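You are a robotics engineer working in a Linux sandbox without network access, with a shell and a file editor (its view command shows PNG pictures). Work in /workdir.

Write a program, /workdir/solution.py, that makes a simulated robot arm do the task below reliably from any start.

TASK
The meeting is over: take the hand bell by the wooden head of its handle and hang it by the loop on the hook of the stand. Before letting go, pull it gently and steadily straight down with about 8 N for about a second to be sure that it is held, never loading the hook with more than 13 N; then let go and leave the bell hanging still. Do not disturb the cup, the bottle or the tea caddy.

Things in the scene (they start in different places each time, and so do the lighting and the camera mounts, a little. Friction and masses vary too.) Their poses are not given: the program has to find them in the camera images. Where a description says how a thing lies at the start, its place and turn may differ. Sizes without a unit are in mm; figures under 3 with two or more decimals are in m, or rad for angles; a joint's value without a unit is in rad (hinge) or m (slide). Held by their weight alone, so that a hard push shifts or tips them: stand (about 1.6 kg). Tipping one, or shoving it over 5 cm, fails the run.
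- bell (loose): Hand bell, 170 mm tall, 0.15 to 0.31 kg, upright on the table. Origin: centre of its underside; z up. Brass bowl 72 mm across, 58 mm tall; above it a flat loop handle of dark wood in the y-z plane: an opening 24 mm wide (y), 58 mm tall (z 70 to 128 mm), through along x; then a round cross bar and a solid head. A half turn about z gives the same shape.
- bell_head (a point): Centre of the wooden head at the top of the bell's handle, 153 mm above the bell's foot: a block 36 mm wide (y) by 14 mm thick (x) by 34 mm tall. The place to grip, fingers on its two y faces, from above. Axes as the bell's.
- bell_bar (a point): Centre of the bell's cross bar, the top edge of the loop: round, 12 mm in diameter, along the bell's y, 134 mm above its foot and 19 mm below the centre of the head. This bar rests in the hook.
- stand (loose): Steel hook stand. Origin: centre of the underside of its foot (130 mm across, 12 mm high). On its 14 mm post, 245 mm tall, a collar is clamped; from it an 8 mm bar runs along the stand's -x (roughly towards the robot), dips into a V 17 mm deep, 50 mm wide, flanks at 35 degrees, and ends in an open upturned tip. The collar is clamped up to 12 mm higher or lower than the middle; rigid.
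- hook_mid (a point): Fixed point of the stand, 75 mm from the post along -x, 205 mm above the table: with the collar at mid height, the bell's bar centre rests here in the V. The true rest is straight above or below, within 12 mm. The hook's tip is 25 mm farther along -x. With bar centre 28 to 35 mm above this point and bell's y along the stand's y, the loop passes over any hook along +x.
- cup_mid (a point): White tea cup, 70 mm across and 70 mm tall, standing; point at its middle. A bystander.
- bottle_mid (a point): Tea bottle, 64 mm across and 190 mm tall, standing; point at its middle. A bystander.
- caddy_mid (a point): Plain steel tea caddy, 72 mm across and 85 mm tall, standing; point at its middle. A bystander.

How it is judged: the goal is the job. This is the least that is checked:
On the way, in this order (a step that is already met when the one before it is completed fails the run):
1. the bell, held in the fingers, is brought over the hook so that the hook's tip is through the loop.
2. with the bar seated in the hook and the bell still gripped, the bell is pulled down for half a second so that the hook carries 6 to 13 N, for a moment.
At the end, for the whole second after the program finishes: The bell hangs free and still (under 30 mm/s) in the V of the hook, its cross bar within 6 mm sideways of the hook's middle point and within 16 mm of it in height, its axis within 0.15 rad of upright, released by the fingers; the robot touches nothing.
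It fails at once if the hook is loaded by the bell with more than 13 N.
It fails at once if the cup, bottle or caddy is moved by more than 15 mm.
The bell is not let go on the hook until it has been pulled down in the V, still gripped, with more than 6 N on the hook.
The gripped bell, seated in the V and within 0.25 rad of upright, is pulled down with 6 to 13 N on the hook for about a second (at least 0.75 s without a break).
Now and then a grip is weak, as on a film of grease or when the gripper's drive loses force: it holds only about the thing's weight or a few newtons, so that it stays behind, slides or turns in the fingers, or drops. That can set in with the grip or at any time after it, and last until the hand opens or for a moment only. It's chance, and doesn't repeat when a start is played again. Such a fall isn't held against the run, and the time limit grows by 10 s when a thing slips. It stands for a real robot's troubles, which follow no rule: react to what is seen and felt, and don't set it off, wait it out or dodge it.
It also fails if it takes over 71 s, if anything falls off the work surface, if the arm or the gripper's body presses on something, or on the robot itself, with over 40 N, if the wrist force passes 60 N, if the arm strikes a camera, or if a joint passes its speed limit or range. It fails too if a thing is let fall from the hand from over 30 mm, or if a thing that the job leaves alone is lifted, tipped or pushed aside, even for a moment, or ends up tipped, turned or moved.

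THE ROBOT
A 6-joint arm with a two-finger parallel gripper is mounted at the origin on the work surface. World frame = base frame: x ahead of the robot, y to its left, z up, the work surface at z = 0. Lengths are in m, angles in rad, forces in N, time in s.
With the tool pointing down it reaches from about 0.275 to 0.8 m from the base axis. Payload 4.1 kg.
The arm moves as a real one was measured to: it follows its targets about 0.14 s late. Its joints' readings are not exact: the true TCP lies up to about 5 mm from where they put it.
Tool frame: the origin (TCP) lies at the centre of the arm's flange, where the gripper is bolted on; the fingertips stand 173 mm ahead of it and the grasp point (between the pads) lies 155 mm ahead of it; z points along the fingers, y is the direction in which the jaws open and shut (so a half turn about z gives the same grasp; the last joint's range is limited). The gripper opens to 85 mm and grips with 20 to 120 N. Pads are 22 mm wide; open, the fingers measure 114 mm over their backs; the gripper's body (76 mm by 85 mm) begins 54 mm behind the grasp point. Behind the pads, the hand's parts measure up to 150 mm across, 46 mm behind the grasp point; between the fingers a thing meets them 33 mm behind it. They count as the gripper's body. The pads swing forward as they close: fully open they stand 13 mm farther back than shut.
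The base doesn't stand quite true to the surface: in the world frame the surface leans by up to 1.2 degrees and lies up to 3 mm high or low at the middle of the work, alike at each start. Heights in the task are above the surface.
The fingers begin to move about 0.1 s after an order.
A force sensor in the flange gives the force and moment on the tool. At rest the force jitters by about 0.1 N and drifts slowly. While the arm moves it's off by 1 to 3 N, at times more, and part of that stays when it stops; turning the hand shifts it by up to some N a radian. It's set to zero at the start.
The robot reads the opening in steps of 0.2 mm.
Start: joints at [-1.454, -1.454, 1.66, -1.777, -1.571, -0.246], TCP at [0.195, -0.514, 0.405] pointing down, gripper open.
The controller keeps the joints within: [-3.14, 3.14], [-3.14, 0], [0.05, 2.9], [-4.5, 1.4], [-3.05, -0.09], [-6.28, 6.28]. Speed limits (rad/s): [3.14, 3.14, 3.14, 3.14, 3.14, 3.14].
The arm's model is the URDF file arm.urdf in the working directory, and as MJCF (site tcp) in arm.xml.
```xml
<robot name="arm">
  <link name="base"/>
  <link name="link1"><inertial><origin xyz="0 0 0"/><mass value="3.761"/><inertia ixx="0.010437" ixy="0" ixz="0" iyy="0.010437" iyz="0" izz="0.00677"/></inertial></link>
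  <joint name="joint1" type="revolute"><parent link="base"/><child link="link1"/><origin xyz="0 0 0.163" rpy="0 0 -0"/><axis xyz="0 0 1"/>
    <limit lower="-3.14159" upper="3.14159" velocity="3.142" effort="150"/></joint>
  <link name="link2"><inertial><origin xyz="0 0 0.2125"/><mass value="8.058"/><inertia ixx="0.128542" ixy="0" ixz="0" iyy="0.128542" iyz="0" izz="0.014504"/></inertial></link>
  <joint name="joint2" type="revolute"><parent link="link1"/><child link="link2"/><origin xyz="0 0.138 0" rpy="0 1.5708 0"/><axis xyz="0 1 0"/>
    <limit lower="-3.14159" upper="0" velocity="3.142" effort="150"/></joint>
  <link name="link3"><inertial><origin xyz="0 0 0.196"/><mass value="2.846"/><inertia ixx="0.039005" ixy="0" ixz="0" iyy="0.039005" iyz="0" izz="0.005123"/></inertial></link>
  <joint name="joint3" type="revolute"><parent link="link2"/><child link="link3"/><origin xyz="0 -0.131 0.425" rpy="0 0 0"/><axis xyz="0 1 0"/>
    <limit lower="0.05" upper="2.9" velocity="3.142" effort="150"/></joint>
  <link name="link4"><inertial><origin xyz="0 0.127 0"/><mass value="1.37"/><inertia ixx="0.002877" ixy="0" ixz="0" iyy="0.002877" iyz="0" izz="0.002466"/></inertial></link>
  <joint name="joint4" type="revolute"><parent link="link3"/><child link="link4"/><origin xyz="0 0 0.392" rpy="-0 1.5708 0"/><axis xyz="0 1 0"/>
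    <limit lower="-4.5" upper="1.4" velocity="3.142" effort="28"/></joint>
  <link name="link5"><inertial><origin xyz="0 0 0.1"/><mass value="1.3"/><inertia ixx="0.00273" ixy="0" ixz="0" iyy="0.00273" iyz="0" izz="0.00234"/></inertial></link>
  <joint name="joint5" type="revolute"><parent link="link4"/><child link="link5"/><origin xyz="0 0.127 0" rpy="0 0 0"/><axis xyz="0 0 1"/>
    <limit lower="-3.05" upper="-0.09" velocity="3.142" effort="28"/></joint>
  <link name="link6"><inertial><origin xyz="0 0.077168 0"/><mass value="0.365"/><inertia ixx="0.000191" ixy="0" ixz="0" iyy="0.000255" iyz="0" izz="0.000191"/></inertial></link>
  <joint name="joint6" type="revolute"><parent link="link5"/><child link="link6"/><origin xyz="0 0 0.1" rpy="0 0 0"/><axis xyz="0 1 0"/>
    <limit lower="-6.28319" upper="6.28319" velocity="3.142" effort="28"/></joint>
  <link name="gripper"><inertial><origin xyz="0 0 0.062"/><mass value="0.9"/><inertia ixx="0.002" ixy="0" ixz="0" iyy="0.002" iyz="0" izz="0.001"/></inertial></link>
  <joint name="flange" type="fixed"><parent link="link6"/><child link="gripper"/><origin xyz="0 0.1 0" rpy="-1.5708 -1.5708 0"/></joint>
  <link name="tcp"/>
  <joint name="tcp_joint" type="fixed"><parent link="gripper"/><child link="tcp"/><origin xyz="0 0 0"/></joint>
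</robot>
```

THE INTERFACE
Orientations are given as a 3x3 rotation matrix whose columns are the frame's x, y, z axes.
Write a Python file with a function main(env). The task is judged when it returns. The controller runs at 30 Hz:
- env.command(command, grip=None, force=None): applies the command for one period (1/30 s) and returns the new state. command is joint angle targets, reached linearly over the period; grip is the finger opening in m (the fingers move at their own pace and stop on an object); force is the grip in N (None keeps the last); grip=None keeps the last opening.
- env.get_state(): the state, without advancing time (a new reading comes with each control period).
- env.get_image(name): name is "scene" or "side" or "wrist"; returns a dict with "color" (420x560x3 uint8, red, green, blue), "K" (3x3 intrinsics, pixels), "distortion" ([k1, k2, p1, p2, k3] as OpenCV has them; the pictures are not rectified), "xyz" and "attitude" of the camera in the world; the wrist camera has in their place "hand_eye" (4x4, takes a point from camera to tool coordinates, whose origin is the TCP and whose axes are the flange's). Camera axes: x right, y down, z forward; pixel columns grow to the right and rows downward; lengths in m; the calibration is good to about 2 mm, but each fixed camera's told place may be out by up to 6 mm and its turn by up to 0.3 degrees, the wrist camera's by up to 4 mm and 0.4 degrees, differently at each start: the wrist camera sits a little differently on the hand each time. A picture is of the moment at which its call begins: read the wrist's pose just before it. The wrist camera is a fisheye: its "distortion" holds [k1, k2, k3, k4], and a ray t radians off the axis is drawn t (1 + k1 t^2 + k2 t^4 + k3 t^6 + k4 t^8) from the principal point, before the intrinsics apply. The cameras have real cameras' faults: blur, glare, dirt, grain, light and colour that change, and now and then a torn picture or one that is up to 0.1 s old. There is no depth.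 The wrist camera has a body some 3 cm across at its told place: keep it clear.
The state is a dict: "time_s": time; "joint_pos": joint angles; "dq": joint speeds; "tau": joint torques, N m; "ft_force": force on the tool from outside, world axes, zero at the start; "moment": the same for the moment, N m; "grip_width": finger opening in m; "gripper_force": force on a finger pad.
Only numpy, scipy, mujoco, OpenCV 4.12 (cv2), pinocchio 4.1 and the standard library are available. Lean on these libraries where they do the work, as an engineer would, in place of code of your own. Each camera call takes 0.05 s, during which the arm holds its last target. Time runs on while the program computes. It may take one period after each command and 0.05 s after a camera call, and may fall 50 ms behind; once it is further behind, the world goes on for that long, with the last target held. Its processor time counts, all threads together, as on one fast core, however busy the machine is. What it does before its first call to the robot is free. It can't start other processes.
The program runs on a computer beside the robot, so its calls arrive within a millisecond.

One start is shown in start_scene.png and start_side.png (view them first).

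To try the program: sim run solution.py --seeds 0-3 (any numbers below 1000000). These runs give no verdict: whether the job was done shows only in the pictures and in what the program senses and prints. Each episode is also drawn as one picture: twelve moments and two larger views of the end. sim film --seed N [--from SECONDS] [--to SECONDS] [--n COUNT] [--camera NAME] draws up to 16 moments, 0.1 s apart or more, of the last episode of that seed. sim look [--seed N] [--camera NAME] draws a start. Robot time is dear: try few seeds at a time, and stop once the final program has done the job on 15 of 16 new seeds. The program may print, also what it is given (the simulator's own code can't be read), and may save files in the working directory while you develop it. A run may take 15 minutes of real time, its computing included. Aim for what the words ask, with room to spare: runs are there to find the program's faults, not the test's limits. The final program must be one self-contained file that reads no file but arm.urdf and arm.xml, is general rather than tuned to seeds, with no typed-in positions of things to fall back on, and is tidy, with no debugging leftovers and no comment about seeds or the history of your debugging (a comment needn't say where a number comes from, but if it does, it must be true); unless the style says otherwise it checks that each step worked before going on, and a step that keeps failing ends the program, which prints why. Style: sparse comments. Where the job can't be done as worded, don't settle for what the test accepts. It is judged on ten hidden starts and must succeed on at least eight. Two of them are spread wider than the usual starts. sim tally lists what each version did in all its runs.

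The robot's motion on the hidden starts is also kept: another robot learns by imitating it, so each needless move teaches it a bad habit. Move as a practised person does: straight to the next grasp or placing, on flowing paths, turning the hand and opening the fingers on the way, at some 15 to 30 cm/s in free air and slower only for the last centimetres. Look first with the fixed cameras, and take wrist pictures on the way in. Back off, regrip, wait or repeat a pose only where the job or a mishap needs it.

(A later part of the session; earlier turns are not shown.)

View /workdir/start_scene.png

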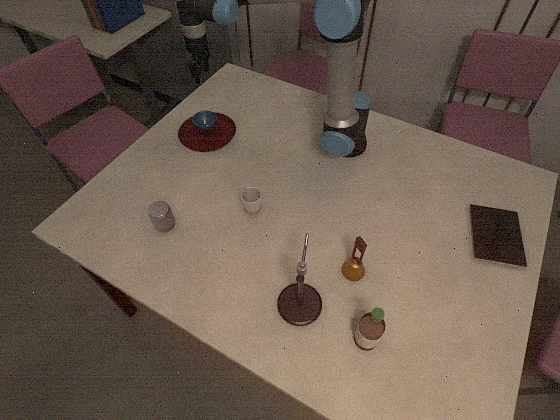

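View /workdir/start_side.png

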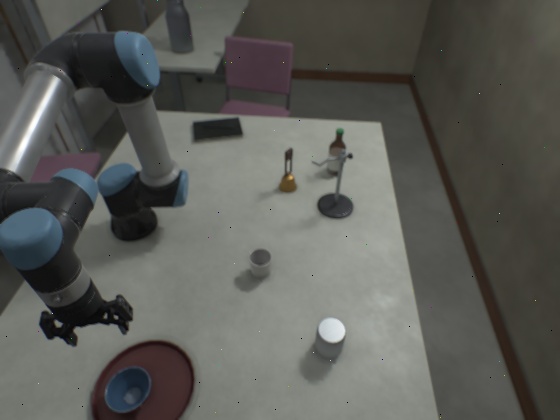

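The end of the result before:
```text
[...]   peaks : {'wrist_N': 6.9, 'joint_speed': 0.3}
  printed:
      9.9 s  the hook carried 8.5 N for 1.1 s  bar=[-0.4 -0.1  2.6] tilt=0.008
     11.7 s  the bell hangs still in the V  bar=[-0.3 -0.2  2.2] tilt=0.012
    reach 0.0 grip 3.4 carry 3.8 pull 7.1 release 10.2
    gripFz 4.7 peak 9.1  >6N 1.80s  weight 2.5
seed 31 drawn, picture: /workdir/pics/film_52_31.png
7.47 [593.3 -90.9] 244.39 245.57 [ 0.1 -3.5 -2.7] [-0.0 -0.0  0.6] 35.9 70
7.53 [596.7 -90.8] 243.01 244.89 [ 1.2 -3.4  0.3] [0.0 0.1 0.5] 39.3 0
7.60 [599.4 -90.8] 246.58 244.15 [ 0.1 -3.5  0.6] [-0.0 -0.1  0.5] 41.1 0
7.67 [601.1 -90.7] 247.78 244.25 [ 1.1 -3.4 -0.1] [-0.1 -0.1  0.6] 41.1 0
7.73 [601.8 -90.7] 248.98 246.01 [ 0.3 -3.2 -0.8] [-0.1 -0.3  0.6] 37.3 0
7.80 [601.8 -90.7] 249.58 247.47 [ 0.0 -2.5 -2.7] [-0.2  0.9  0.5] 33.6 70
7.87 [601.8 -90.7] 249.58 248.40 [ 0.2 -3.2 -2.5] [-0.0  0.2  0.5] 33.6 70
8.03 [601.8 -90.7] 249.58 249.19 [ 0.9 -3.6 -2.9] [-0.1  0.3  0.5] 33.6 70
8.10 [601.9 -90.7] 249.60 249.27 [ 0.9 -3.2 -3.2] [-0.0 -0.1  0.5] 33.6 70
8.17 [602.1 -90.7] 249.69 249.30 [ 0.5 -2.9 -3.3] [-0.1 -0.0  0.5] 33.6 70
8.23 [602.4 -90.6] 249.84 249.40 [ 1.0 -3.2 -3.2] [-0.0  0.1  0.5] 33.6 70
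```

```bash
cd /workdir; sed -n 1,45p solution.py; echo ...; sed -n '/^class Job/,$p' solution.py; awk 'length>120{print FILENAME": "FNR": "length}' solution.py; wc -l solution.py
```

```text
"""Hang the hand bell on the stand's hook, prove it with a pull, and let go."""
import copy
from collections import deque

import cv2
import mujoco
import numpy as np
from scipy.interpolate import BSpline
from scipy.ndimage import gaussian_filter1d
from scipy.spatial.distance import cdist
from scipy.spatial.transform import Rotation

cv2.setNumThreads(1)

DT = 1 / 30
X, Y, UP = np.eye(3)
REACH = 0.155             # flange to grasp point
MOMENT_CENTRE = -0.1 * UP   # the measured moment acts about this point of the tool frame
OUTER_REACH = 0.9
LAST_START = 60
HEAD_HEIGHT = 0.153
BAR = -0.019 * UP         # from the centre of the head, which is the bell's origin here
SOLE = -HEAD_HEIGHT * UP
REST = np.array([-0.075, 0, 0.205])
CRUISE, CREEP, ACCELERATION = 0.28, 0.0035, 0.7
TOUCH_FORCE, GRIP_FORCE = 20, 70
OPEN, HEAD_WIDTH = 0.064, 0.036
HOOK_LOAD = 9.0           # the pull and the weight of the bell together
THREAD_GAP, SEAT_GAP = 0.027, 0.005   # height of the bar over its rest


class Failure(Exception):
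    """The job cannot go on."""


class Mishap(Exception):
    """A step went wrong and may be tried again."""


def unit(v):
    return v / np.linalg.norm(v, axis=-1, keepdims=True)


def cross(a, b):
    return a[..., [1, 2, 0]] * b[..., [2, 0, 1]] - a[..., [2, 0, 1]] * b[..., [1, 2, 0]]
...
class Job:
    def __init__(self, env):
        self.arm = Arm(env)
        self.scene = self.bystanders = self.table = self.gripped_at = self.least_width = None
        self.lost = self.regrip = False

    def say(self, text):
        print(f"{self.arm.state['time_s']:5.1f} s  {text}")

    def look_around(self):
        for _ in range(3):
            views = [self.arm.look(camera, 3) for camera in ("scene", "side")]
            wrist = self.arm.look("wrist")
            scene = self.scene = Scene(views + [wrist])
            if not scene.update("pads", [wrist]):
                scene.update("pads", [self.arm.look("wrist", 3)], 0.45)
            maps = survey(scene, views)
            foot, bottle = peaks(maps["stand"], 1)[0], peaks(maps["bottle"], 1)[0]
            stands = [(turn(yaw * UP), foot) for yaw in np.linspace(-1.4, 1.4, 15)]
            if (scene.find("stand", views, stands, [0.004] * 3 + [0.01, 0.01, 0.08], 0.55)
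                    and any(self.find_upright(views, place, 0.6) for place in peaks(maps["bell"], 3))):
                break
        else:
            raise Failure("the stand and the bell could not be made out")
        taken = [foot, bottle, scene.poses["bell"][1] * [1, 1, 0]]
        low = low_things(scene, views, peaks(maps["anything"], 20), taken)
        self.bystanders = [[*bottle[:2], 0.034, -1, 0.15], [*bottle[:2], 0.02, -1, 0.19]]
        self.bystanders += [[*place[:2], 0.042, -1, 0.085] for place in low]

    def find_upright(self, views, place, needed):
        guesses = [(turn(yaw * UP), place + HEAD_HEIGHT * UP) for yaw in np.arange(8) * np.pi / 8]
        return self.scene.find("bell", views, guesses, [0.005, 0.005, 0.004, 0.01, 0.01, 0.2], needed)

    def find_tipped(self, views, place):
        guesses = []
        for yaw in np.arange(16) * np.pi / 8:
            lying = [turn(yaw * UP) @ turn(1.71 * Y) @ turn(roll * UP) for roll in np.arange(4) * np.pi / 4]
            leaning = turn(0.17 * turn(yaw * UP) @ X) @ turn(self.arm.target[3] * UP)
            guesses += [(R, place + 0.03 * UP + 0.13 * R[:, 2]) for R in (*lying, leaning)]
        return self.scene.find("bell", views, guesses, [0.015, 0.015, 0.004, 0.06, 0.06, 0.15], 0.7)

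    def find_again(self):
        """Find a bell that left the fingers: on the hook, standing, or tipped."""
        arm, scene = self.arm, self.scene
        if arm.target[2] < HEAD_HEIGHT + 0.03:
            arm.move([np.r_[arm.target[:2], HEAD_HEIGHT + 0.05, arm.target[3:]]], arrival=CRUISE)
        for _ in range(5):
            arm.wait(0.4)
            views = [arm.look(camera) for camera in ("scene", "side", "wrist")]
            places = peaks(survey(scene, views)["bell"], 2)
            hanging = [(scene.poses["stand"][0], scene.rest() - BAR)]
            if (scene.find("bell", views, hanging, [0.003] * 3 + [0.05] * 3, 0.7)
                    or any(self.find_upright(views, place, 0.75) or self.find_tipped(views, place) for place in places)):
                self.lost = False
                return
        raise Failure("the bell cannot be found again")

    def obstacles(self):
        R, foot = self.scene.poses["stand"]
        z = self.scene.rest()[2]
        hook = [[*(foot + x * R[:, 0])[:2], 0.012, z - 0.016, z + 0.012] for x in np.linspace(-0.092, 0.025, 6)]
        stand = [[*foot[:2], 0.065, -1, foot[2] + 0.012], [*foot[:2], 0.013, -1, foot[2] + 0.245]]
        return np.array(self.bystanders + hook + stand + [[0, 0, 0.19, -1, 1]])

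    def bell(self):
        R, p = self.arm.flange() if self.scene.held else (np.eye(3), np.zeros(3))
        r, t = self.scene.poses["bell"]
        return R @ r, p + R @ t

    def bar_from_rest(self):
        R, p = self.bell()
        return (p + R @ BAR - self.scene.rest()) @ self.scene.poses["stand"][0]

    def lying(self):
        return self.bell()[0][2, 2] < 0.7

    def threaded(self):
        x, y, z = self.bar_from_rest()
        return -0.026 < x < 0.06 and abs(y) < 0.014 and -0.02 < z < 0.06

    def seated(self):
        return (abs(self.bar_from_rest()) < [0.004, 0.004, 0.006]).all() and self.bell()[0][2, 2] > np.cos(0.1)

    def grasp_pose(self, near_yaw, slant):
        """The hand on the head, slanted against the bell's axis, its fingertips clear of the table."""
        R, p = self.bell()
        facing = heading(R[:, 2]) if self.lying() else heading(R[:, 1]) - np.pi / 2
        yaw = near_yaw + wrap(facing - near_yaw, np.pi)
        pitch = np.arctan2(R[:, 2] @ turn(yaw * UP) @ X, R[2, 2]) + slant
        x, y, z = p + 0.0025 * R[:, 2]
        return np.array([x, y, max(z, (self.table or 0) + 0.025), yaw, pitch])

    def holding_pose(self, point, place, yaw, pitch):
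        """The hand pose that puts a point of the held bell at a place."""
        r, t = self.scene.poses["bell"]
        pose = np.r_[place, yaw, pitch]
        return pose - shift(attitude(pose) @ (t + r @ point - REACH * UP))

    def upright_pose(self, point, place, yaw):
        axis = self.scene.poses["bell"][0][:, 2]
        return self.holding_pose(point, place, yaw, -np.arctan2(axis[0], -axis[2]))

    def hook_pose(self, before, above):
        along = self.scene.poses["stand"][0][:, 0]
        yaw = self.arm.target[3] + wrap(heading(along) - self.arm.target[3])
        return self.upright_pose(BAR, self.scene.rest() - before * along + above * UP, yaw)

    def travel(self, marks, watch=None):
        """Play the queue, yielding a wrist picture as the distance left passes each mark."""
        arm = self.arm
        while len(arm.queue):
            arm.step()
            usual = np.median([state["ft_force"] for state in arm.history], axis=0)
            if np.linalg.norm(arm.state["ft_force"] - usual) > 20:
                raise Mishap("the hand ran into something")
            if watch:
                watch()
            if len(marks) and arm.distance_left() < max(marks):
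                yield arm.look("wrist")
                marks = [mark for mark in marks if mark < min(arm.distance_left(), max(marks))]

    def choose_grasp(self):
        """Straight from above with the least turning, unless the bell has fallen or is hemmed in."""
        handy = 0.25 * self.arm.target[3] + 0.75 * heading(self.scene.poses["stand"][0][:, 0])
        if self.threaded():
            return handy, 0

        choices = np.array([(handy + side * np.pi / 2, step * 0.37) for side in (-1, 1) for step in range(-4, 5)])
        poses = np.array([self.grasp_pose(*choice) for choice in choices])
        tight = crowding(poses, spheres(OPEN), self.obstacles()) + 10 * (abs(poses[:, 4]) > 1.15)
        effort = 1.2 * abs(choices[:, 1]) + abs(poses[:, 4]) + 0.2 * abs(poses[:, 3] - handy)
        best = np.argmin(20 * np.maximum(tight - 0.7, 0) + effort)
        if tight[best] > 1.5:
            raise Failure("there is no room for the hand at the bell's head")
        return choices[best]

    def reach(self):
        arm, scene = self.arm, self.scene
        yaw, slant = self.choose_grasp()
        goal = self.grasp_pose(yaw, slant)
        back, away = shift(UP if self.lying() else -attitude(goal)[:, 2]), arm.target - goal
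        height = away @ back
        if np.linalg.norm(away[:3]) < 0.02 and abs(away[3]) < 0.3:
            controls = []
        elif np.linalg.norm((away - height * back) * [1, 1, 1, 0.04, 0.1]) < 0.01 + 0.6 * height < 0.1:
            controls = [goal + 0.85 * height * back]
        else:
            rise = 0.08 if arm.target[2] < 0.22 else 0
            descent = [goal + 0.11 * back, goal + 0.04 * back]
            controls = [*route(arm.target, rise, descent, spheres(OPEN), self.obstacles()), *descent]
        arm.opening = OPEN
        arm.start([*controls, goal], arrival=0.06, slow=0.005)
        scene.loosen("bell", [0.003] * 5 + [0.03])
        seen = False
        for view in self.travel([0.11, 0.07, 0.045, 0.022]):
            scene.loosen("bell", [0.001] * 3 + [0.002, 0.002, 0.01])
            seen |= scene.update("bell", [view], 0.6)
            arm.retarget(self.grasp_pose(goal[3], slant))
            if not seen and arm.distance_left() < 0.05:
                arm.brake()
                seen = scene.update("bell", [arm.look("wrist", 3)], 0.4)
                if not seen:
                    raise Mishap("the bell is not seen under the hand")
                arm.start([self.grasp_pose(goal[3], slant)])
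        self.regrip = self.lying() or abs(slant) > 0.4
        if self.table is None:
            self.table = self.bell()[1][2] - HEAD_HEIGHT

    def grip(self):
        arm, scene = self.arm, self.scene
        # Squeezing swings the pads down: touch softly, and let the force grow as the bell is lifted.
        if self.threaded():
            for opening in np.linspace(HEAD_WIDTH + 0.008, HEAD_WIDTH - 0.003, 15):
                arm.opening, arm.force = opening, TOUCH_FORCE
                arm.step()
        widths = []
        while len(widths) < 9 or (np.ptp(widths[-3:]) > 0.0005 and len(widths) < 45):
            arm.opening, arm.force = 0.0, TOUCH_FORCE
            arm.step()
            widths.append(arm.state["grip_width"])
        self.least_width = 0.01 if self.lying() else HEAD_WIDTH - 0.005   # a fallen head may lie on edge
        if not self.least_width < widths[-1] < HEAD_WIDTH + 0.006:
            raise Mishap("the fingers did not close on the head")
        (R, p), (r, t), lying = arm.flange(), self.bell(), self.lying()
        r, t = R.T @ r, (t - p) @ R * [1, 0, 1]
        scene.held = True
        if lying:
            arm.wait(0.8)
            spread = [0.003] * 3 + [0.05] * 3
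            rolls = [(r @ turn(roll * UP), t) for roll in np.arange(10) * np.pi / 10]
            scene.place("bell", r, t, spread).find("bell", [arm.look("wrist")], rolls, spread)
        else:
            squared = turn(np.cross(r[:, 1], Y) * np.sign(r[1, 1])) @ r
            scene.place("bell", squared, t, [0.002, 0.001, 0.002, 0.01, 0.02, 0.02])
        self.gripped_at = scene.poses["bell"]

    def open_hand(self):
        self.scene.place("bell", *self.bell(), [0.003] * 3 + [0.03] * 3)
        self.scene.held = False
        self.arm.opening = OPEN
        self.arm.wait(0.2)

    def holding(self):
        return self.scene.held and self.arm.state["grip_width"] > self.least_width

    def check_held(self):
        if not self.holding():
            raise Mishap("the bell has left the fingers")

    def check_firm(self):
        self.check_held()
        if all(self.arm.history[-i]["gripper_force"] < 0.4 * self.arm.force for i in (1, 2)):
            raise Mishap("the grip has gone weak")
        lifts = [state["ft_force"][2] for state in self.arm.history]
        if lifts[-1] > np.median(lifts) + 4.5 and self.threaded():
            raise Mishap("the bell met the hook early")

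    def track_held(self, view):
        """Measure the bell in the fingers; true if it has slid or turned since the grip."""
        scene = self.scene
        scene.loosen("bell", [0.0005, 0, 0.001, 0, 0.005, 0])
        result, quality = scene.fitted("bell", [view], (8, 2))
        r, t = scene.poses["bell"]
        for slide in (0.004, 0.016, -0.008):
            if quality < 0.8:
                slipped = scene.fork().place("bell", r, t + slide * UP, [0.002, 0.0005, 0.006, 0.005, 0.08, 0.01])
                other, better = slipped.fitted("bell", [view])
                if better > quality + 0.05:
                    result, quality = other, better
        if quality > 0.55:
            scene.adopt(result)
        (r0, t0), (r, t) = self.gripped_at, scene.poses["bell"]
        return np.linalg.norm(t - t0) > 0.006 or np.linalg.norm(rotvec(r @ r0.T)) > 0.12

    def carry(self):
        """One sweep: up, round to the front of the hook, over its tip and down to just above the V."""
        arm, scene = self.arm, self.scene
        lane = [self.hook_pose(before, THREAD_GAP) for before in (0.1, 0.065, 0.04, 0)]
        way = route(arm.target, 0.06, lane[:2], spheres(HEAD_WIDTH, scene.poses["bell"]), self.obstacles())
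        arm.start([*way, lane[0], *lane[2:], self.hook_pose(0, SEAT_GAP)], arrival=0.055, slow=0.035)
        scene.loosen("stand", [0.002] * 3 + [0.003, 0.003, 0.02])
        marks = [*np.arange(arm.distance_left() - 0.02, 0.17, -0.1), 0.135, 0.105, 0.08, 0.058, 0.038, 0.018]
        seen = False
        for view in self.travel(marks, self.check_firm):
            if self.track_held(view):
                raise Mishap("the bell slips in the fingers")
            if arm.distance_left() < 0.22:
                scene.loosen("stand", [0.0005] * 3 + [0.001, 0.001, 0.003])
                seen |= scene.update("stand", [view]) and arm.distance_left() < 0.11
                arm.retarget(self.hook_pose(0, SEAT_GAP))
            if not seen and arm.distance_left() < 0.08:
                arm.brake()
                seen = any(scene.update("stand", [arm.look("wrist", 3)], 0.45) for _ in range(3))
                if not seen:
                    raise Mishap("the hook is not seen from the wrist")
                arm.start([self.hook_pose(0.04, THREAD_GAP), self.hook_pose(0, THREAD_GAP), self.hook_pose(0, SEAT_GAP)])

    def centre(self):
        """Bring a bell that is already over the hook to just above the V."""
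        self.track_held(self.arm.look("wrist"))
        x, _, z = self.bar_from_rest()
        height = max(z, SEAT_GAP + 0.7 * min(abs(x), 0.025))
        self.arm.move([self.hook_pose(-x, height), self.hook_pose(0, height), self.hook_pose(0, SEAT_GAP)], arrival=0.03)

    def wrench(self, state):
        """Upward force, and force along the hook; the latter from the moment, which is less noisy."""
        (r, t), level = self.scene.poses["bell"], turn(self.arm.target[3] * UP)
        lever = attitude(self.arm.target) @ (t + r @ BAR - MOMENT_CENTRE) @ level
        load = state["ft_force"][2]
        return np.array([load, (state["moment"] @ level[:, 1] + lever[0] * load) / lever[2]])

    def comply(self, load, push, wanted):
        """One period of force control: slide down the flanks of the V and bring the load to the wanted one."""
        wanted = max(wanted - 4 * max(abs(push) - 0.6, 0), 0)
        sink = np.clip(0.0005 * (wanted - load), -2 * CREEP, CREEP)
        slide = np.clip(0.001 * push, -CREEP, CREEP)
        self.arm.target += shift(turn(self.arm.target[3] * UP) @ [slide, 0, -sink]) * DT
        self.arm.step()
        self.check_held()

    def tare(self):
        """The reading with the bell's weight on the hand, taken while creeping over the gap."""
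        before = np.median([self.wrench(state) for state in self.arm.history], axis=0)
        readings = []
        for _ in range(16):
            readings.append(self.wrench(self.arm.state))
            self.comply(3 * max(readings[-1][0] - before[0] - 2, 0), 0, HOOK_LOAD)
        tare = np.mean(readings[7:], axis=0)
        return before if tare[0] > before[0] + 2 else tare

    def pull(self):
        arm = self.arm
        floor = arm.target[2] - SEAT_GAP - 0.012
        tare = self.tare()
        felt, steady = np.zeros(2), []
        deadline = arm.state["time_s"] + 10
        while len(steady) * DT < 1.05:
            if arm.target[2] < floor or arm.state["time_s"] > deadline:
                self.regrip = True
                raise Mishap("the pull does not build up")
            self.comply(*felt, HOOK_LOAD)
            felt += 0.6 * (self.wrench(arm.state) - tare - felt)
            steady = steady + [felt[0]] if abs(felt[0] - HOOK_LOAD) < (2 if steady else 1.3) and abs(felt[1]) < 1.5 else []
        for _ in range(3):
            self.track_held(arm.look("wrist"))
            if self.seated():
                break
        else:
            self.regrip = True
            raise Mishap("the bar is not seated in the V")
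        self.say(f"the hook carried {np.mean(steady):.1f} N for {len(steady) * DT:.1f} s")
        for _ in range(7):
            self.comply(*(self.wrench(arm.state) - tare), 2.5)

    def release(self):
        arm, scene = self.arm, self.scene
        self.open_hand()
        arm.move([arm.target - shift(0.055 * attitude(arm.target)[:, 2])], arrival=CRUISE)
        bowls = deque(maxlen=7)
        for count in range(150):
            arm.step()
            scene.loosen("bell", [0.0005] * 3 + [0.02] * 3)
            if scene.update("bell", [arm.look("wrist")], 0.5):
                R, p = self.bell()
                bowls.append((p - 0.13 * R[:, 2])[:2])
            if (len(bowls) == bowls.maxlen and np.ptp(bowls, axis=0).max() < 0.002) or (count > 15 and not bowls):
                break
        else:
            raise Failure("the bell keeps swinging")
        if not bowls or not self.seated():
            raise Mishap("the bell is not seen hanging in the V")

    def put_down(self):
        """Stand the bell on the nearest free bit of table, to take a fresh grip."""
        arm, scene = self.arm, self.scene
        if self.threaded():
            arm.start([self.hook_pose(0, THREAD_GAP), self.hook_pose(0.02, THREAD_GAP), self.hook_pose(0.09, THREAD_GAP)],
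                      slow=0.1)
            for view in self.travel([0.1, 0.085, 0.07, 0.02], self.check_held):
                self.track_held(view)
                arm.retarget(self.hook_pose(0.09, THREAD_GAP))
        R, head = self.bell()
        sole, tilt = head + R @ SOLE, np.arccos(min(R[2, 2], 1))
        below = np.r_[sole[:2], self.table + 0.005]
        body, obstacles = spheres(OPEN, scene.poses["bell"]), self.obstacles()

        def controls(spot, lift):
            goal = self.upright_pose(SOLE, spot, arm.target[3])
            way = []
            for u in np.linspace(0, 1, 4):
                least = spot[2] + lift + 0.036 * np.sin((1 - u) * tilt)
                place = np.r_[(1 - u) * sole[:2] + u * spot[:2], max(least, sole[2] + (0.1 + 0.5 * u) * (least - sole[2]))]
                way.append(self.holding_pose(SOLE, place, goal[3], (1 - u) * pitch + u * goal[4]))
            return [*way, goal]

        def cost(plan):
            path = controls(*plan)
            hemmed_in = max(crowding(np.array([path[-1], np.r_[path[-1][:4], 0]]), spheres(OPEN), obstacles).max(),
                            crowding(path[-1][None], body, obstacles)[0])
            return path_cost([arm.target, *path], body, obstacles) + 5 * max(hemmed_in - 0.5, 0)

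        pitch, plan = arm.target[4], (below, 0)
        if cost(plan) > 0.15:
            plan = min([plan] + [(below + distance * turn(yaw * UP) @ X, 0.008) for distance in (0.04, 0.08, 0.14)
                                 for yaw in np.arange(10) * np.pi / 5], key=cost)
        arm.start(controls(*plan), slow=0.005)
        for view in self.travel([0.15, 0.06, 0.035, 0.015], self.check_held):
            self.track_held(view)
            arm.retarget(controls(*plan)[-1])
        free = np.median([state["ft_force"][2] for state in list(arm.history)[-10:]])
        for _ in range(36):
            if arm.state["ft_force"][2] > free + 3:
                break
            arm.target[2] -= 0.012 * DT
            arm.step()
        self.open_hand()
        arm.wait(0.15)
        self.lost = not scene.update("bell", [arm.look("wrist")], 0.7)

    def take_stock(self):
        self.arm.brake(recoil=self.scene.held and self.threaded())
        if self.holding():
            self.track_held(self.arm.look("wrist"))
        if self.holding():
            self.regrip |= not self.threaded()
        else:
            self.open_hand()
            self.lost = True

    def attempt(self):
        while not self.scene.held or self.regrip:
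            if self.arm.state["time_s"] > LAST_START:
                raise Failure("there is no time left for another try")
            if self.scene.held:
                self.put_down()
            if self.lost:
                self.find_again()
            self.reach()
            self.grip()
        if self.threaded():
            self.centre()
        else:
            self.carry()
        self.pull()
        self.release()

    def run(self):
        self.look_around()
        for _ in range(7):
            try:
                self.attempt()
                return self.say("the bell hangs still in the V")
            except Mishap as mishap:
                self.say(mishap)
                self.take_stock()
        raise Failure("too many mishaps")


def main(env):
    job = Job(env)
    try:
        job.run()
    except Failure as failure:
        job.say(f"giving up: {failure}")
solution.py: 538: 121
solution.py: 636: 121
solution.py: 839: 121
solution.py: 846: 121
solution.py: 886: 123
solution.py: 920: 122
solution.py: 935: 123
1007 solution.py
```

```bash
cd /workdir; PYTHONPATH=dev python - <<'E'
from ed import ed
s=open('dev/p3.py').read()
a=s.index("    def put_down(self):");b=s.index("        free = np.median")
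s=s[:a]+'''    def unhook(self):
        arm = self.arm
        for _ in range(3):
            arm.move([self.hook_pose(0, THREAD_GAP)])
            arm.wait(0.15)
            self.check_held()
            self.track_held(arm.look("wrist"))
            if self.bar_from_rest()[2] > THREAD_GAP - 0.006:
                return arm.move([self.hook_pose(0.09, THREAD_GAP)], arrival=0.1, slow=0.1)
        raise Mishap("the bell does not come up off the hook")

    def way_down(self, spot, lift):
        """Controls that bring the held bell upright to a spot, tipping it over its rim if it lies."""
        (R, head), (yaw, pitch) = self.bell(), self.arm.target[3:]
        sole, tilt = head + R @ SOLE, np.arccos(min(R[2, 2], 1))
        goal, way = self.upright_pose(SOLE, spot, yaw), []
        for u in np.linspace(0, 1, 4):
            least = spot[2] + lift + 0.036 * np.sin((1 - u) * tilt)
            height = max(least, sole[2] + (0.1 + 0.5 * u) * (least - sole[2]))
            place = np.r_[(1 - u) * sole[:2] + u * spot[:2], height]
            way.append(self.holding_pose(SOLE, place, yaw, (1 - u) * pitch + u * goal[4]))
        return [*way, goal]

    def choose_spot(self):
        """The nearest free bit of table, and how high to lift the bell on the way there."""
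        R, head = self.bell()
        below = np.r_[(head + R @ SOLE)[:2], self.table + 0.005]
        body, obstacles = spheres(OPEN, self.scene.poses["bell"]), self.obstacles()

        def cost(plan):
            way = self.way_down(*plan)
            hemmed_in = max(crowding(np.r_[way[-1][:4], 0][None], spheres(OPEN), obstacles)[0],
                            crowding(way[-1][None], body, obstacles)[0])
            return path_cost([self.arm.target, *way], body, obstacles) + 5 * max(hemmed_in - 0.5, 0)

        if cost((below, 0)) < 0.15:
            return below, 0
        around = [(below + distance * turn(yaw * UP) @ X, 0.008)
                  for distance in (0.04, 0.08, 0.14) for yaw in np.arange(10) * np.pi / 5]
        return min([(below, 0), *around], key=cost)

    def put_down(self):
        """Stand the bell on the table to take a fresh grip."""
        arm, scene = self.arm, self.scene
        if self.threaded():
            self.unhook()
        spot, lift = self.choose_spot()
        arm.start(self.way_down(spot, lift), slow=0.005)
        for view in self.travel([0.15, 0.06, 0.035, 0.015], self.check_held):
            self.track_held(view)
            arm.retarget(self.upright_pose(SOLE, spot, arm.target[3]))
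'''+s[b:]
open('dev/p3.py','w').write(s)
ed('dev/p3.py','''        before = np.median([self.wrench(state) for state in self.arm.history], axis=0)
        readings = []
        for _ in range(16):
            readings.append(self.wrench(self.arm.state))
            self.comply(3 * max(readings[-1][0] - before[0] - 2, 0), 0, HOOK_LOAD)
        tare = np.mean(readings[7:], axis=0)
        return before if tare[0] > before[0] + 2 else tare
''','''        free = np.median([self.wrench(state)[0] for state in self.arm.history])
        for _ in range(3):
            readings = []
            for _ in range(16):
                readings.append(self.wrench(self.arm.state))
                self.comply(3 * max(readings[-1][0] - free - 2, 0), 0, HOOK_LOAD)
            tare = np.mean(readings[7:], axis=0)
            if tare[0] < free + 2:
                return tare
            free = tare[0] - 1   # the bar may be touching already: lift it and read again
            self.arm.move([self.arm.target + shift(SEAT_GAP * UP)])
        raise Mishap("the force reading does not settle")
''',
'''            if (scene.find("bell", views, hanging, [0.003] * 3 + [0.05] * 3, 0.7)
                    or any(self.find_upright(views, place, 0.75) or self.find_tipped(views, place) for place in places)):''',
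'''            if (scene.find("bell", views, hanging, [0.003] * 3 + [0.05] * 3, 0.7)
                    or any(self.find_upright(views, at, 0.75) or self.find_tipped(views, at) for at in places)):''',
"                arm.start([self.hook_pose(0.04, THREAD_GAP), self.hook_pose(0, THREAD_GAP), self.hook_pose(0, SEAT_GAP)])",
"                arm.start([self.hook_pose(*at) for at in ((0.04, THREAD_GAP), (0, THREAD_GAP), (0, SEAT_GAP))])",
"[self.hook_pose(-x, height), self.hook_pose(0, height), self.hook_pose(0, SEAT_GAP)]","[self.hook_pose(*at) for at in ((-x, height), (0, height), (0, SEAT_GAP))]",
"            steady = steady + [felt[0]] if abs(felt[0] - HOOK_LOAD) < (2 if steady else 1.3) and abs(felt[1]) < 1.5 else []",
"            on_target = abs(felt[0] - HOOK_LOAD) < (2 if steady else 1.3) and abs(felt[1]) < 1.5\n            steady = steady + [felt[0]] if on_target else []",
"[0.004, 0.004, 0.006]","[0.005, 0.004, 0.006]")
s=open('dev/p1.py').read()
a=s.index("REACH = 0.155");b=s.index("\n\nclass Failure")
s=s[:a]+'''REACH = 0.155                         # flange to grasp point
MOMENT_CENTRE = -0.1 * UP             # the point of the tool frame about which the moment is read
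OUTER_REACH = 0.9
LAST_START = 60
HEAD_HEIGHT, HEAD_WIDTH = 0.153, 0.036
BAR, SOLE = -0.019 * UP, -0.153 * UP  # from the centre of the head, which is the bell's origin here
REST = np.array([-0.075, 0, 0.205])   # of the bar in the stand's frame, with the collar at mid height
THREAD_GAP, SEAT_GAP = 0.027, 0.005   # heights of the bar over its rest
CRUISE, CREEP, ACCELERATION = 0.28, 0.0035, 0.7
OPEN, TOUCH_FORCE, GRIP_FORCE = 0.064, 20, 70
HOOK_LOAD = 9.0                       # the pull and the weight of the bell together
'''+s[b:]
open('dev/p1.py','w').write(s)
ed('dev/p2.py',"z, r] for s in (-1, 1) for y, z, r in","z, r]\n            for s in (-1, 1) for y, z, r in")
E
cat dev/p1.py dev/p2.py dev/p3.py > solution.py; awk 'length>120' solution.py; sim run solution.py --seeds 1000-1015 | sed 's/(forces smoothed[^)]*)//' | tee data/final.txt
python - <<'E'
import re,cv2,numpy as np
fs=re.findall(r'picture: (\S+)',open('data/final.txt').read());t=[]
for f in fs:
    im=cv2.imread(f)[675:];a=cv2.resize(im[140:280,240:360],(257,300));b=im[40:340,810:1010].copy();c=np.hstack([a,b]);cv2.putText(c,f[-8:-4],(4,16),0,.6,(0,0,255),2);t.append(c)
cv2.imwrite('pics/w.png',np.vstack([np.hstack(t[i:i+4]) for i in range(0,16,4)]))
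E
```

View /workdir/pics/w.png

```text
seed 1000: ran (14.17 s, 0.42 s of it while the program computed)
  peaks : {'wrist_N': 6.87, 'joint_speed': 0.27}
  printed:
     11.0 s  the hook carried 8.6 N for 1.1 s
     12.8 s  the bell hangs still in the V
seed 1001: ran (15.39 s, 0.39 s of it while the program computed)
  peaks : {'wrist_N': 7.01, 'joint_speed': 0.47}
  printed:
     12.3 s  the hook carried 8.7 N for 1.1 s
     14.0 s  the bell hangs still in the V
seed 1002: ran (12.72 s, 0.38 s of it while the program computed)
  peaks : {'wrist_N': 6.2, 'joint_speed': 0.56}
  printed:
      9.6 s  the hook carried 8.5 N for 1.1 s
     11.4 s  the bell hangs still in the V
seed 1003: ran (15.08 s, 0.38 s of it while the program computed)
  peaks : {'wrist_N': 7.16, 'joint_speed': 0.54}
  printed:
     11.9 s  the hook carried 8.7 N for 1.1 s
     13.7 s  the bell hangs still in the V
seed 1004: ran (13.65 s, 0.35 s of it while the program computed)
  peaks : {'wrist_N': 6.45, 'joint_speed': 0.34}
  printed:
     10.5 s  the hook carried 8.7 N for 1.1 s
     12.3 s  the bell hangs still in the V
seed 1005: ran (13.62 s, 0.33 s of it while the program computed)
  peaks : {'wrist_N': 6.13, 'joint_speed': 0.19}
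  printed:
     10.5 s  the hook carried 8.8 N for 1.1 s
     12.3 s  the bell hangs still in the V
seed 1006: ran (14.69 s, 0.39 s of it while the program computed)
  peaks : {'wrist_N': 6.15, 'joint_speed': 0.54}
  printed:
     11.6 s  the hook carried 8.7 N for 1.1 s
     13.3 s  the bell hangs still in the V
seed 1007: ran (14.56 s, 0.38 s of it while the program computed)
  peaks : {'wrist_N': 6.75, 'joint_speed': 0.29}
  printed:
     11.4 s  the hook carried 8.5 N for 1.1 s
     13.2 s  the bell hangs still in the V
seed 1008: ran (14.7 s, 0.37 s of it while the program computed)
  peaks : {'wrist_N': 6.6, 'joint_speed': 0.27}
  printed:
     11.5 s  the hook carried 8.8 N for 1.1 s
     13.3 s  the bell hangs still in the V
seed 1009: ran (14.47 s, 0.39 s of it while the program computed)
  peaks : {'wrist_N': 6.82, 'joint_speed': 0.3}
  printed:
     11.3 s  the hook carried 8.6 N for 1.1 s
     13.1 s  the bell hangs still in the V
seed 1010: ran (15.47 s, 0.4 s of it while the program computed)
  peaks : {'wrist_N': 7.43, 'joint_speed': 0.25}
  printed:
     12.3 s  the hook carried 8.8 N for 1.1 s
     14.1 s  the bell hangs still in the V
seed 1011: ran (13.52 s, 0.38 s of it while the program computed)
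  peaks : {'wrist_N': 7.15, 'joint_speed': 0.25}
  printed:
     10.4 s  the hook carried 8.7 N for 1.1 s
     12.2 s  the bell hangs still in the V
seed 1012: ran (16.75 s, 0.37 s of it while the program computed)
  peaks : {'wrist_N': 6.95, 'joint_speed': 0.16}
  printed:
      4.4 s  the grip has gone weak
     13.6 s  the hook carried 8.8 N for 1.1 s
     15.4 s  the bell hangs still in the V
seed 1013: ran (18.63 s, 0.38 s of it while the program computed)
  peaks : {'wrist_N': 7.83, 'joint_speed': 0.29}
  printed:
      4.5 s  the grip has gone weak
     15.5 s  the hook carried 8.7 N for 1.1 s
     17.3 s  the bell hangs still in the V
seed 1014: ran (14.78 s, 0.4 s of it while the program computed)
  peaks : {'wrist_N': 6.38, 'joint_speed': 0.28}
  printed:
     11.7 s  the hook carried 8.8 N for 1.1 s
     13.4 s  the bell hangs still in the V
seed 1015: ran (13.82 s, 0.38 s of it while the program computed)
  peaks : {'wrist_N': 6.79, 'joint_speed': 0.58}
  printed:
     10.7 s  the hook carried 8.6 N for 1.1 s
     12.5 s  the bell hangs still in the V
seed 1000 drawn, picture: /workdir/pics/film_71_1000.png
seed 1001 drawn, picture: /workdir/pics/film_71_1001.png
seed 1002 drawn, picture: /workdir/pics/film_71_1002.png
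seed 1003 drawn, picture: /workdir/pics/film_71_1003.png
seed 1004 drawn, picture: /workdir/pics/film_71_1004.png
seed 1005 drawn, picture: /workdir/pics/film_71_1005.png
seed 1006 drawn, picture: /workdir/pics/film_71_1006.png
seed 1007 drawn, picture: /workdir/pics/film_71_1007.png
seed 1008 drawn, picture: /workdir/pics/film_71_1008.png
seed 1009 drawn, picture: /workdir/pics/film_71_1009.png
seed 1010 drawn, picture: /workdir/pics/film_71_1010.png
seed 1011 drawn, picture: /workdir/pics/film_71_1011.png
seed 1012 drawn, picture: /workdir/pics/film_71_1012.png
seed 1013 drawn, picture: /workdir/pics/film_71_1013.png
seed 1014 drawn, picture: /workdir/pics/film_71_1014.png
seed 1015 drawn, picture: /workdir/pics/film_71_1015.png
16 run
```

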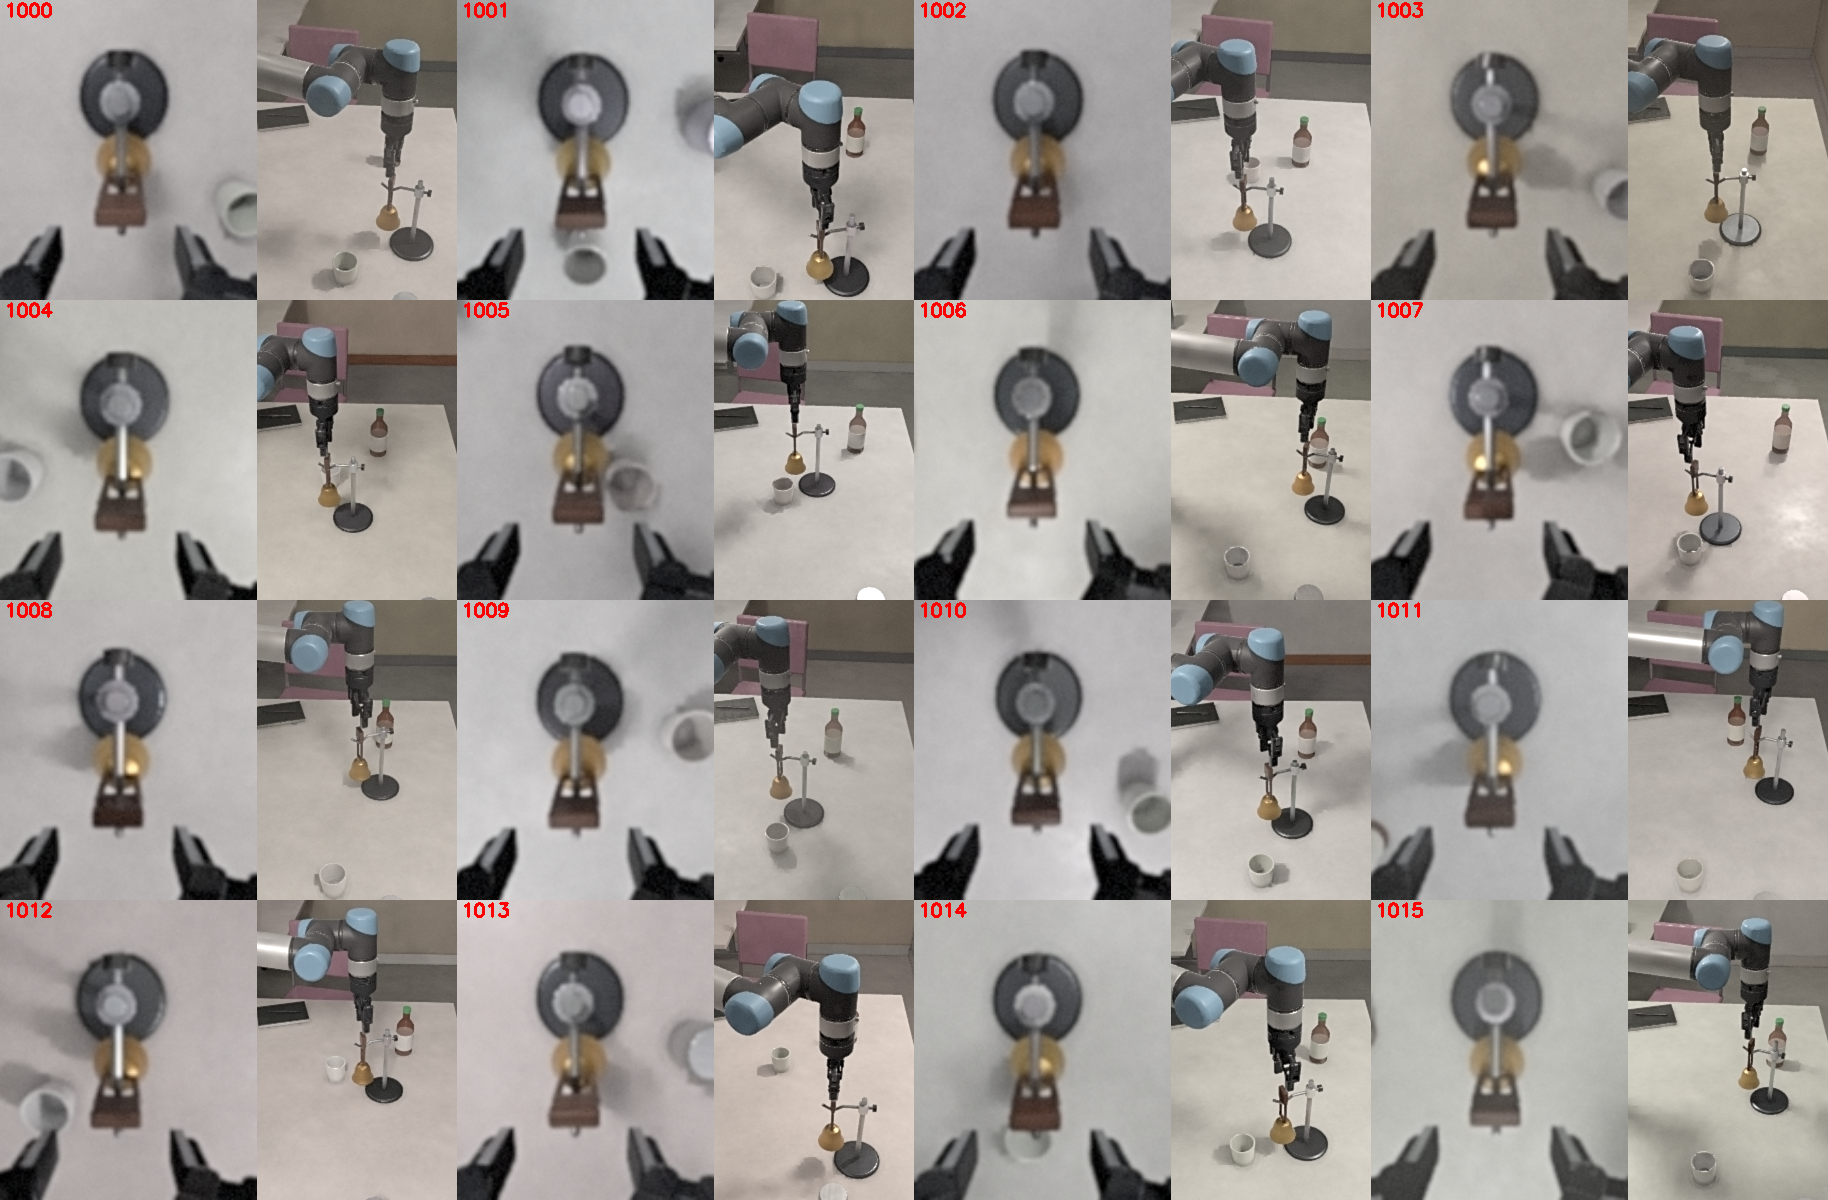

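```bash
cd /workdir; for s in 1012 1013; do sim film --seed $s --from 4.1 --to 6.2 --n 8 --camera side; done | tee data/f.txt
python - <<'E'
import re,cv2,numpy as np
cv2.imwrite('pics/z.png',np.vstack([cv2.imread(f) for f in re.findall(r'picture: (\S+)',open('data/f.txt').read())]))
t=[]
for s in range(1000,1016):
    im=cv2.imread(f'pics/film_71_{s}.png',0);a,b=im[:225,:300],im[450:675,900:1200]
    t.append(cv2.resize(np.dstack([a,a,b])[60:210,50:250],None,fx=2,fy=2))
cv2.imwrite('pics/w.png',np.vstack([np.hstack(t[i:i+4]) for i in range(0,16,4)]))
E
grep -nE 'seed|dbg|pickle|open\(' solution.py; sim tally | tail -4
```

View /workdir/pics/z.png

View /workdir/pics/w.png

```text
picture: /workdir/pics/part_1_1012.png
picture: /workdir/pics/part_2_1013.png
version 32, dev/r_31.py: 1 runs, on seeds 31; peak wrist force 7 N, highest fall 0 mm, largest shift of a thing to be left alone 0 mm
version 33, dev/r_30.py: 1 runs, on seeds 30; peak wrist force 8 N, highest fall 0 mm, largest shift of a thing to be left alone 0 mm
version 34, dev/r_21.py: 1 runs, on seeds 21; peak wrist force 13 N, highest fall 41 mm, largest shift of a thing to be left alone 0 mm
version 35, solution.py as it stands: 16 runs, on seeds 1000-1015; peak wrist force 8 N, highest fall 0 mm, largest shift of a thing to be left alone 0 mm
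```

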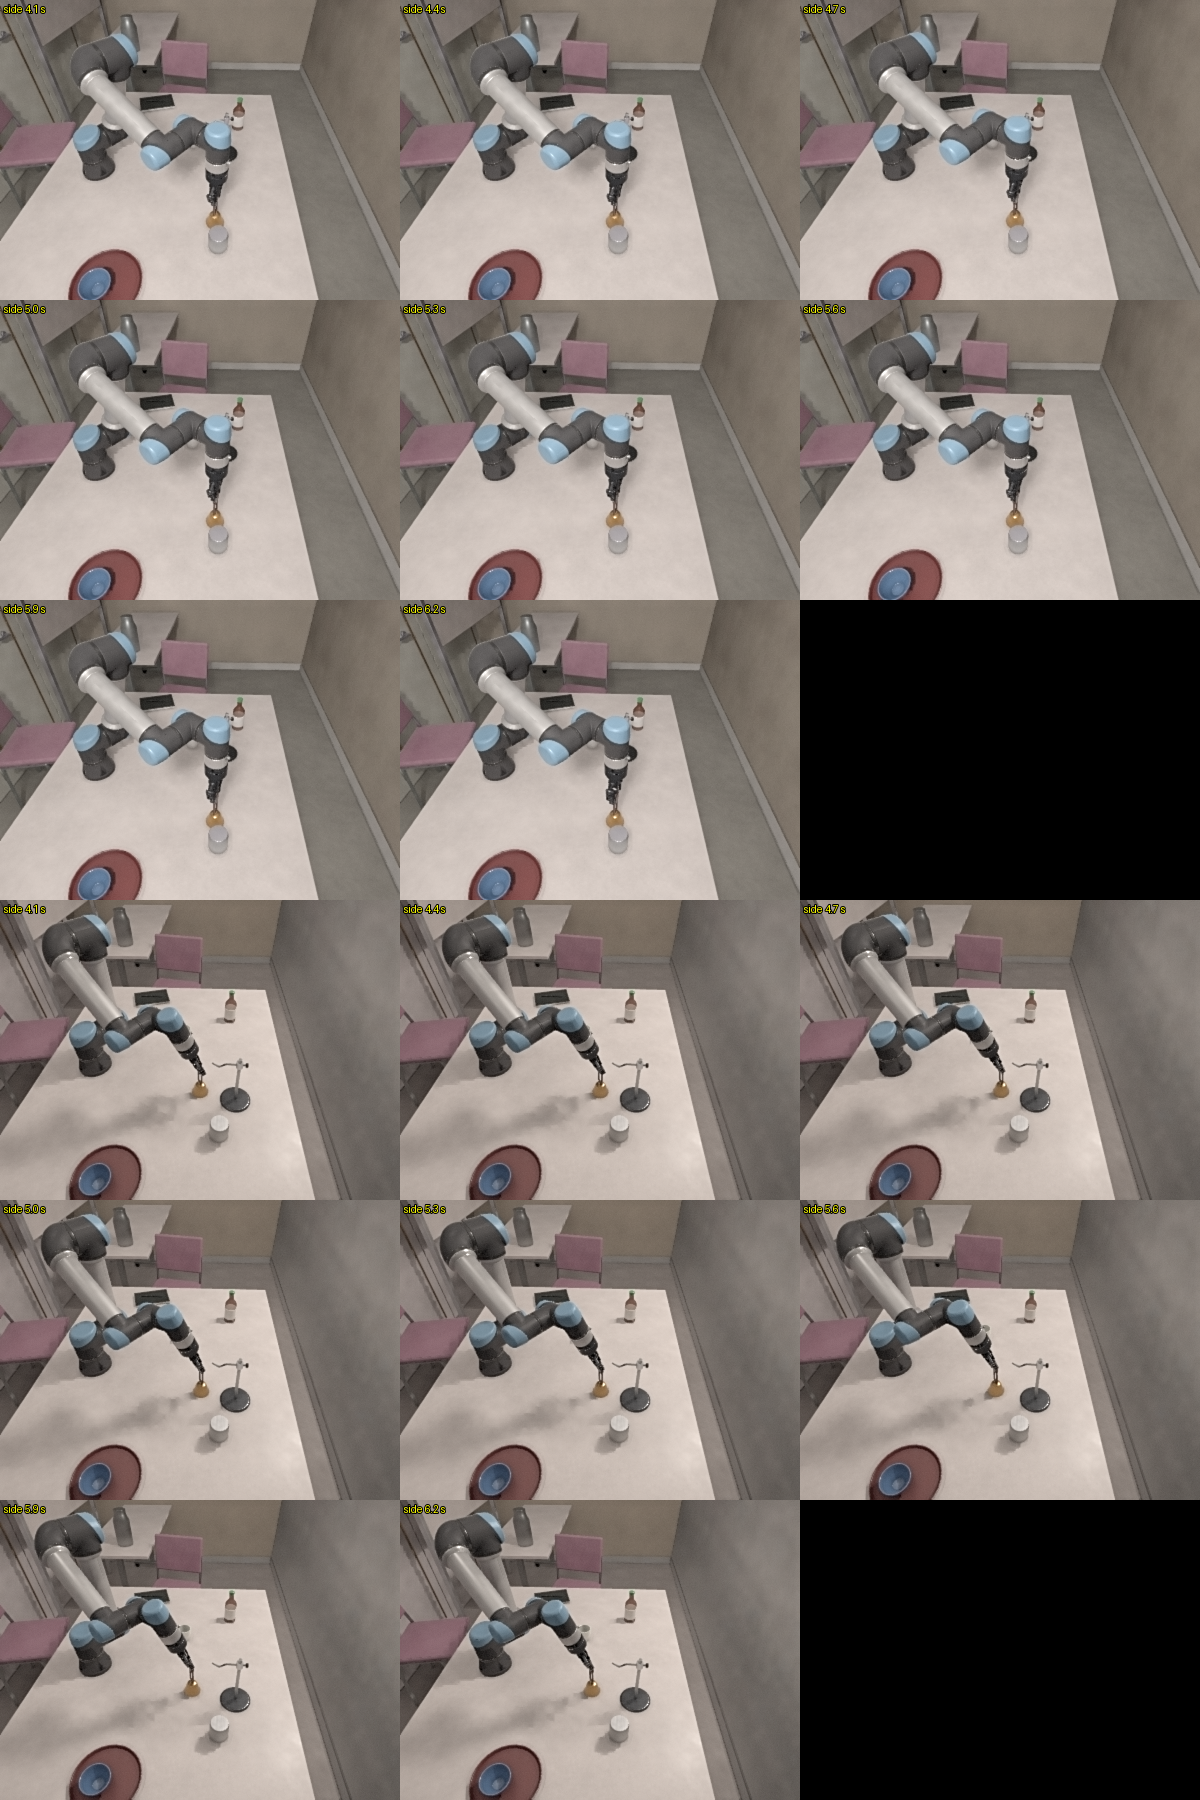

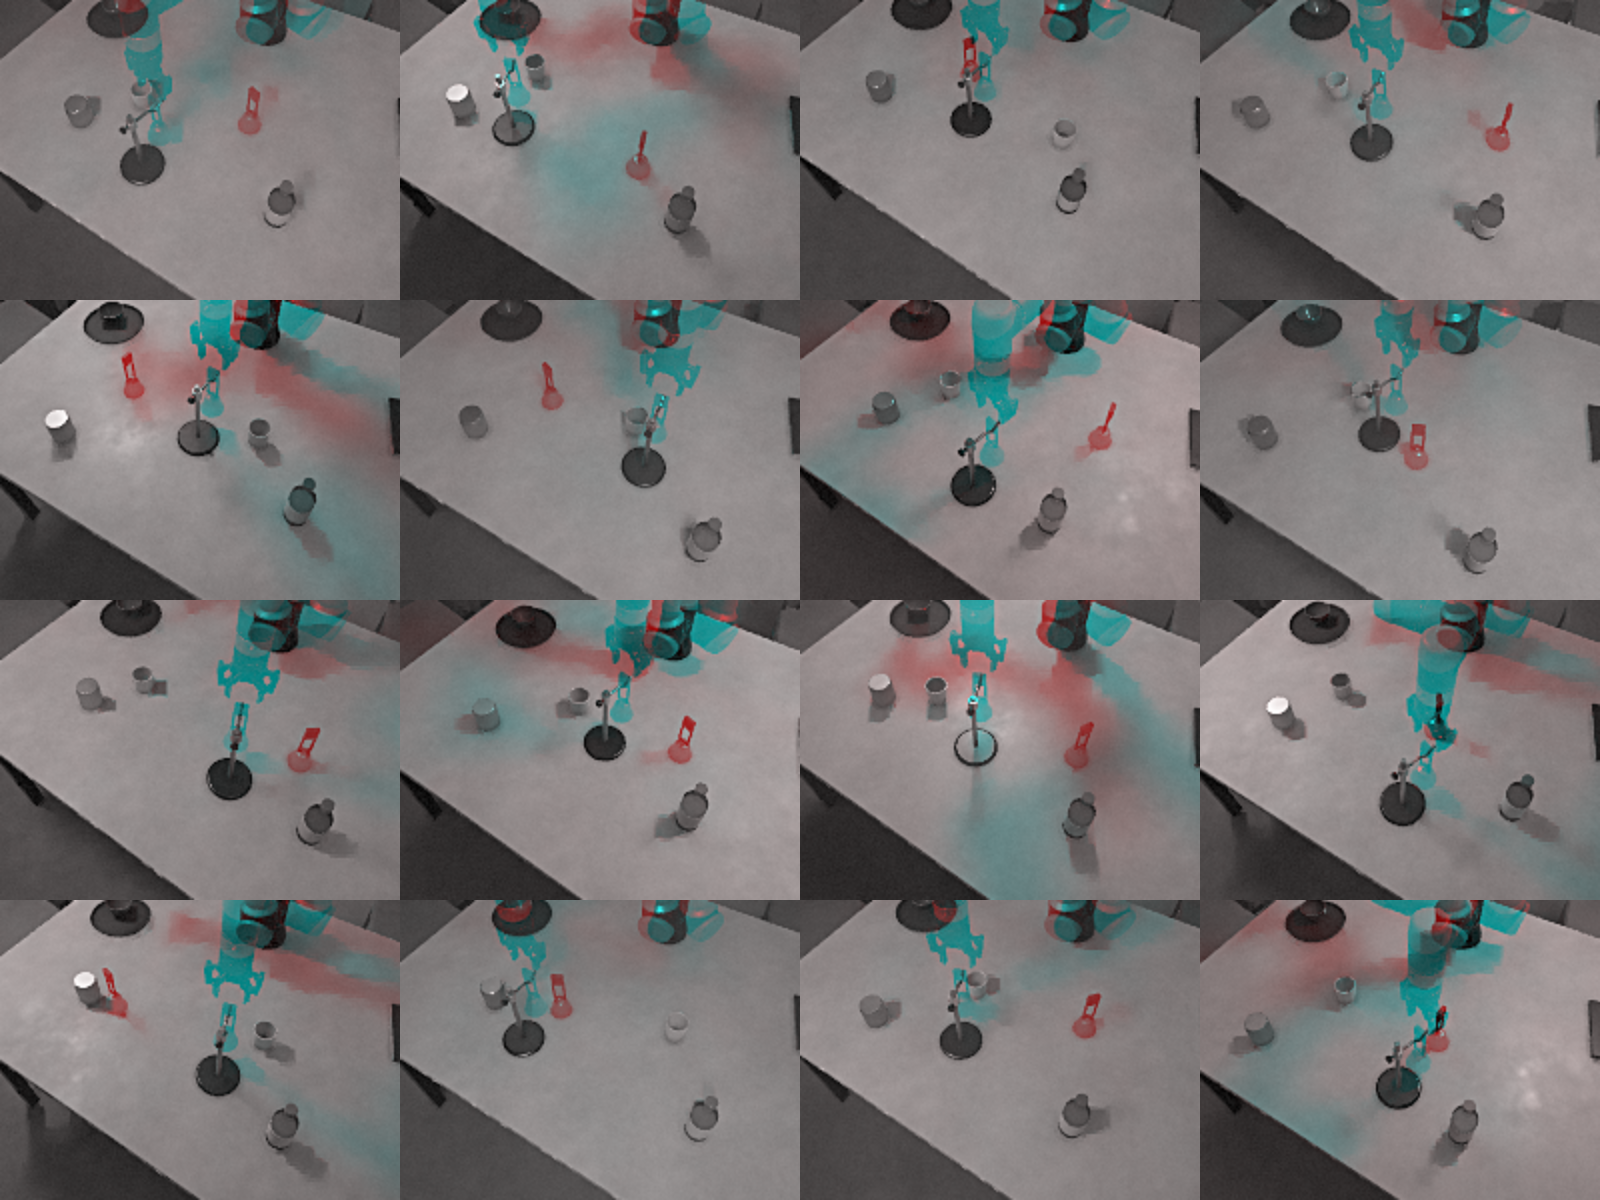

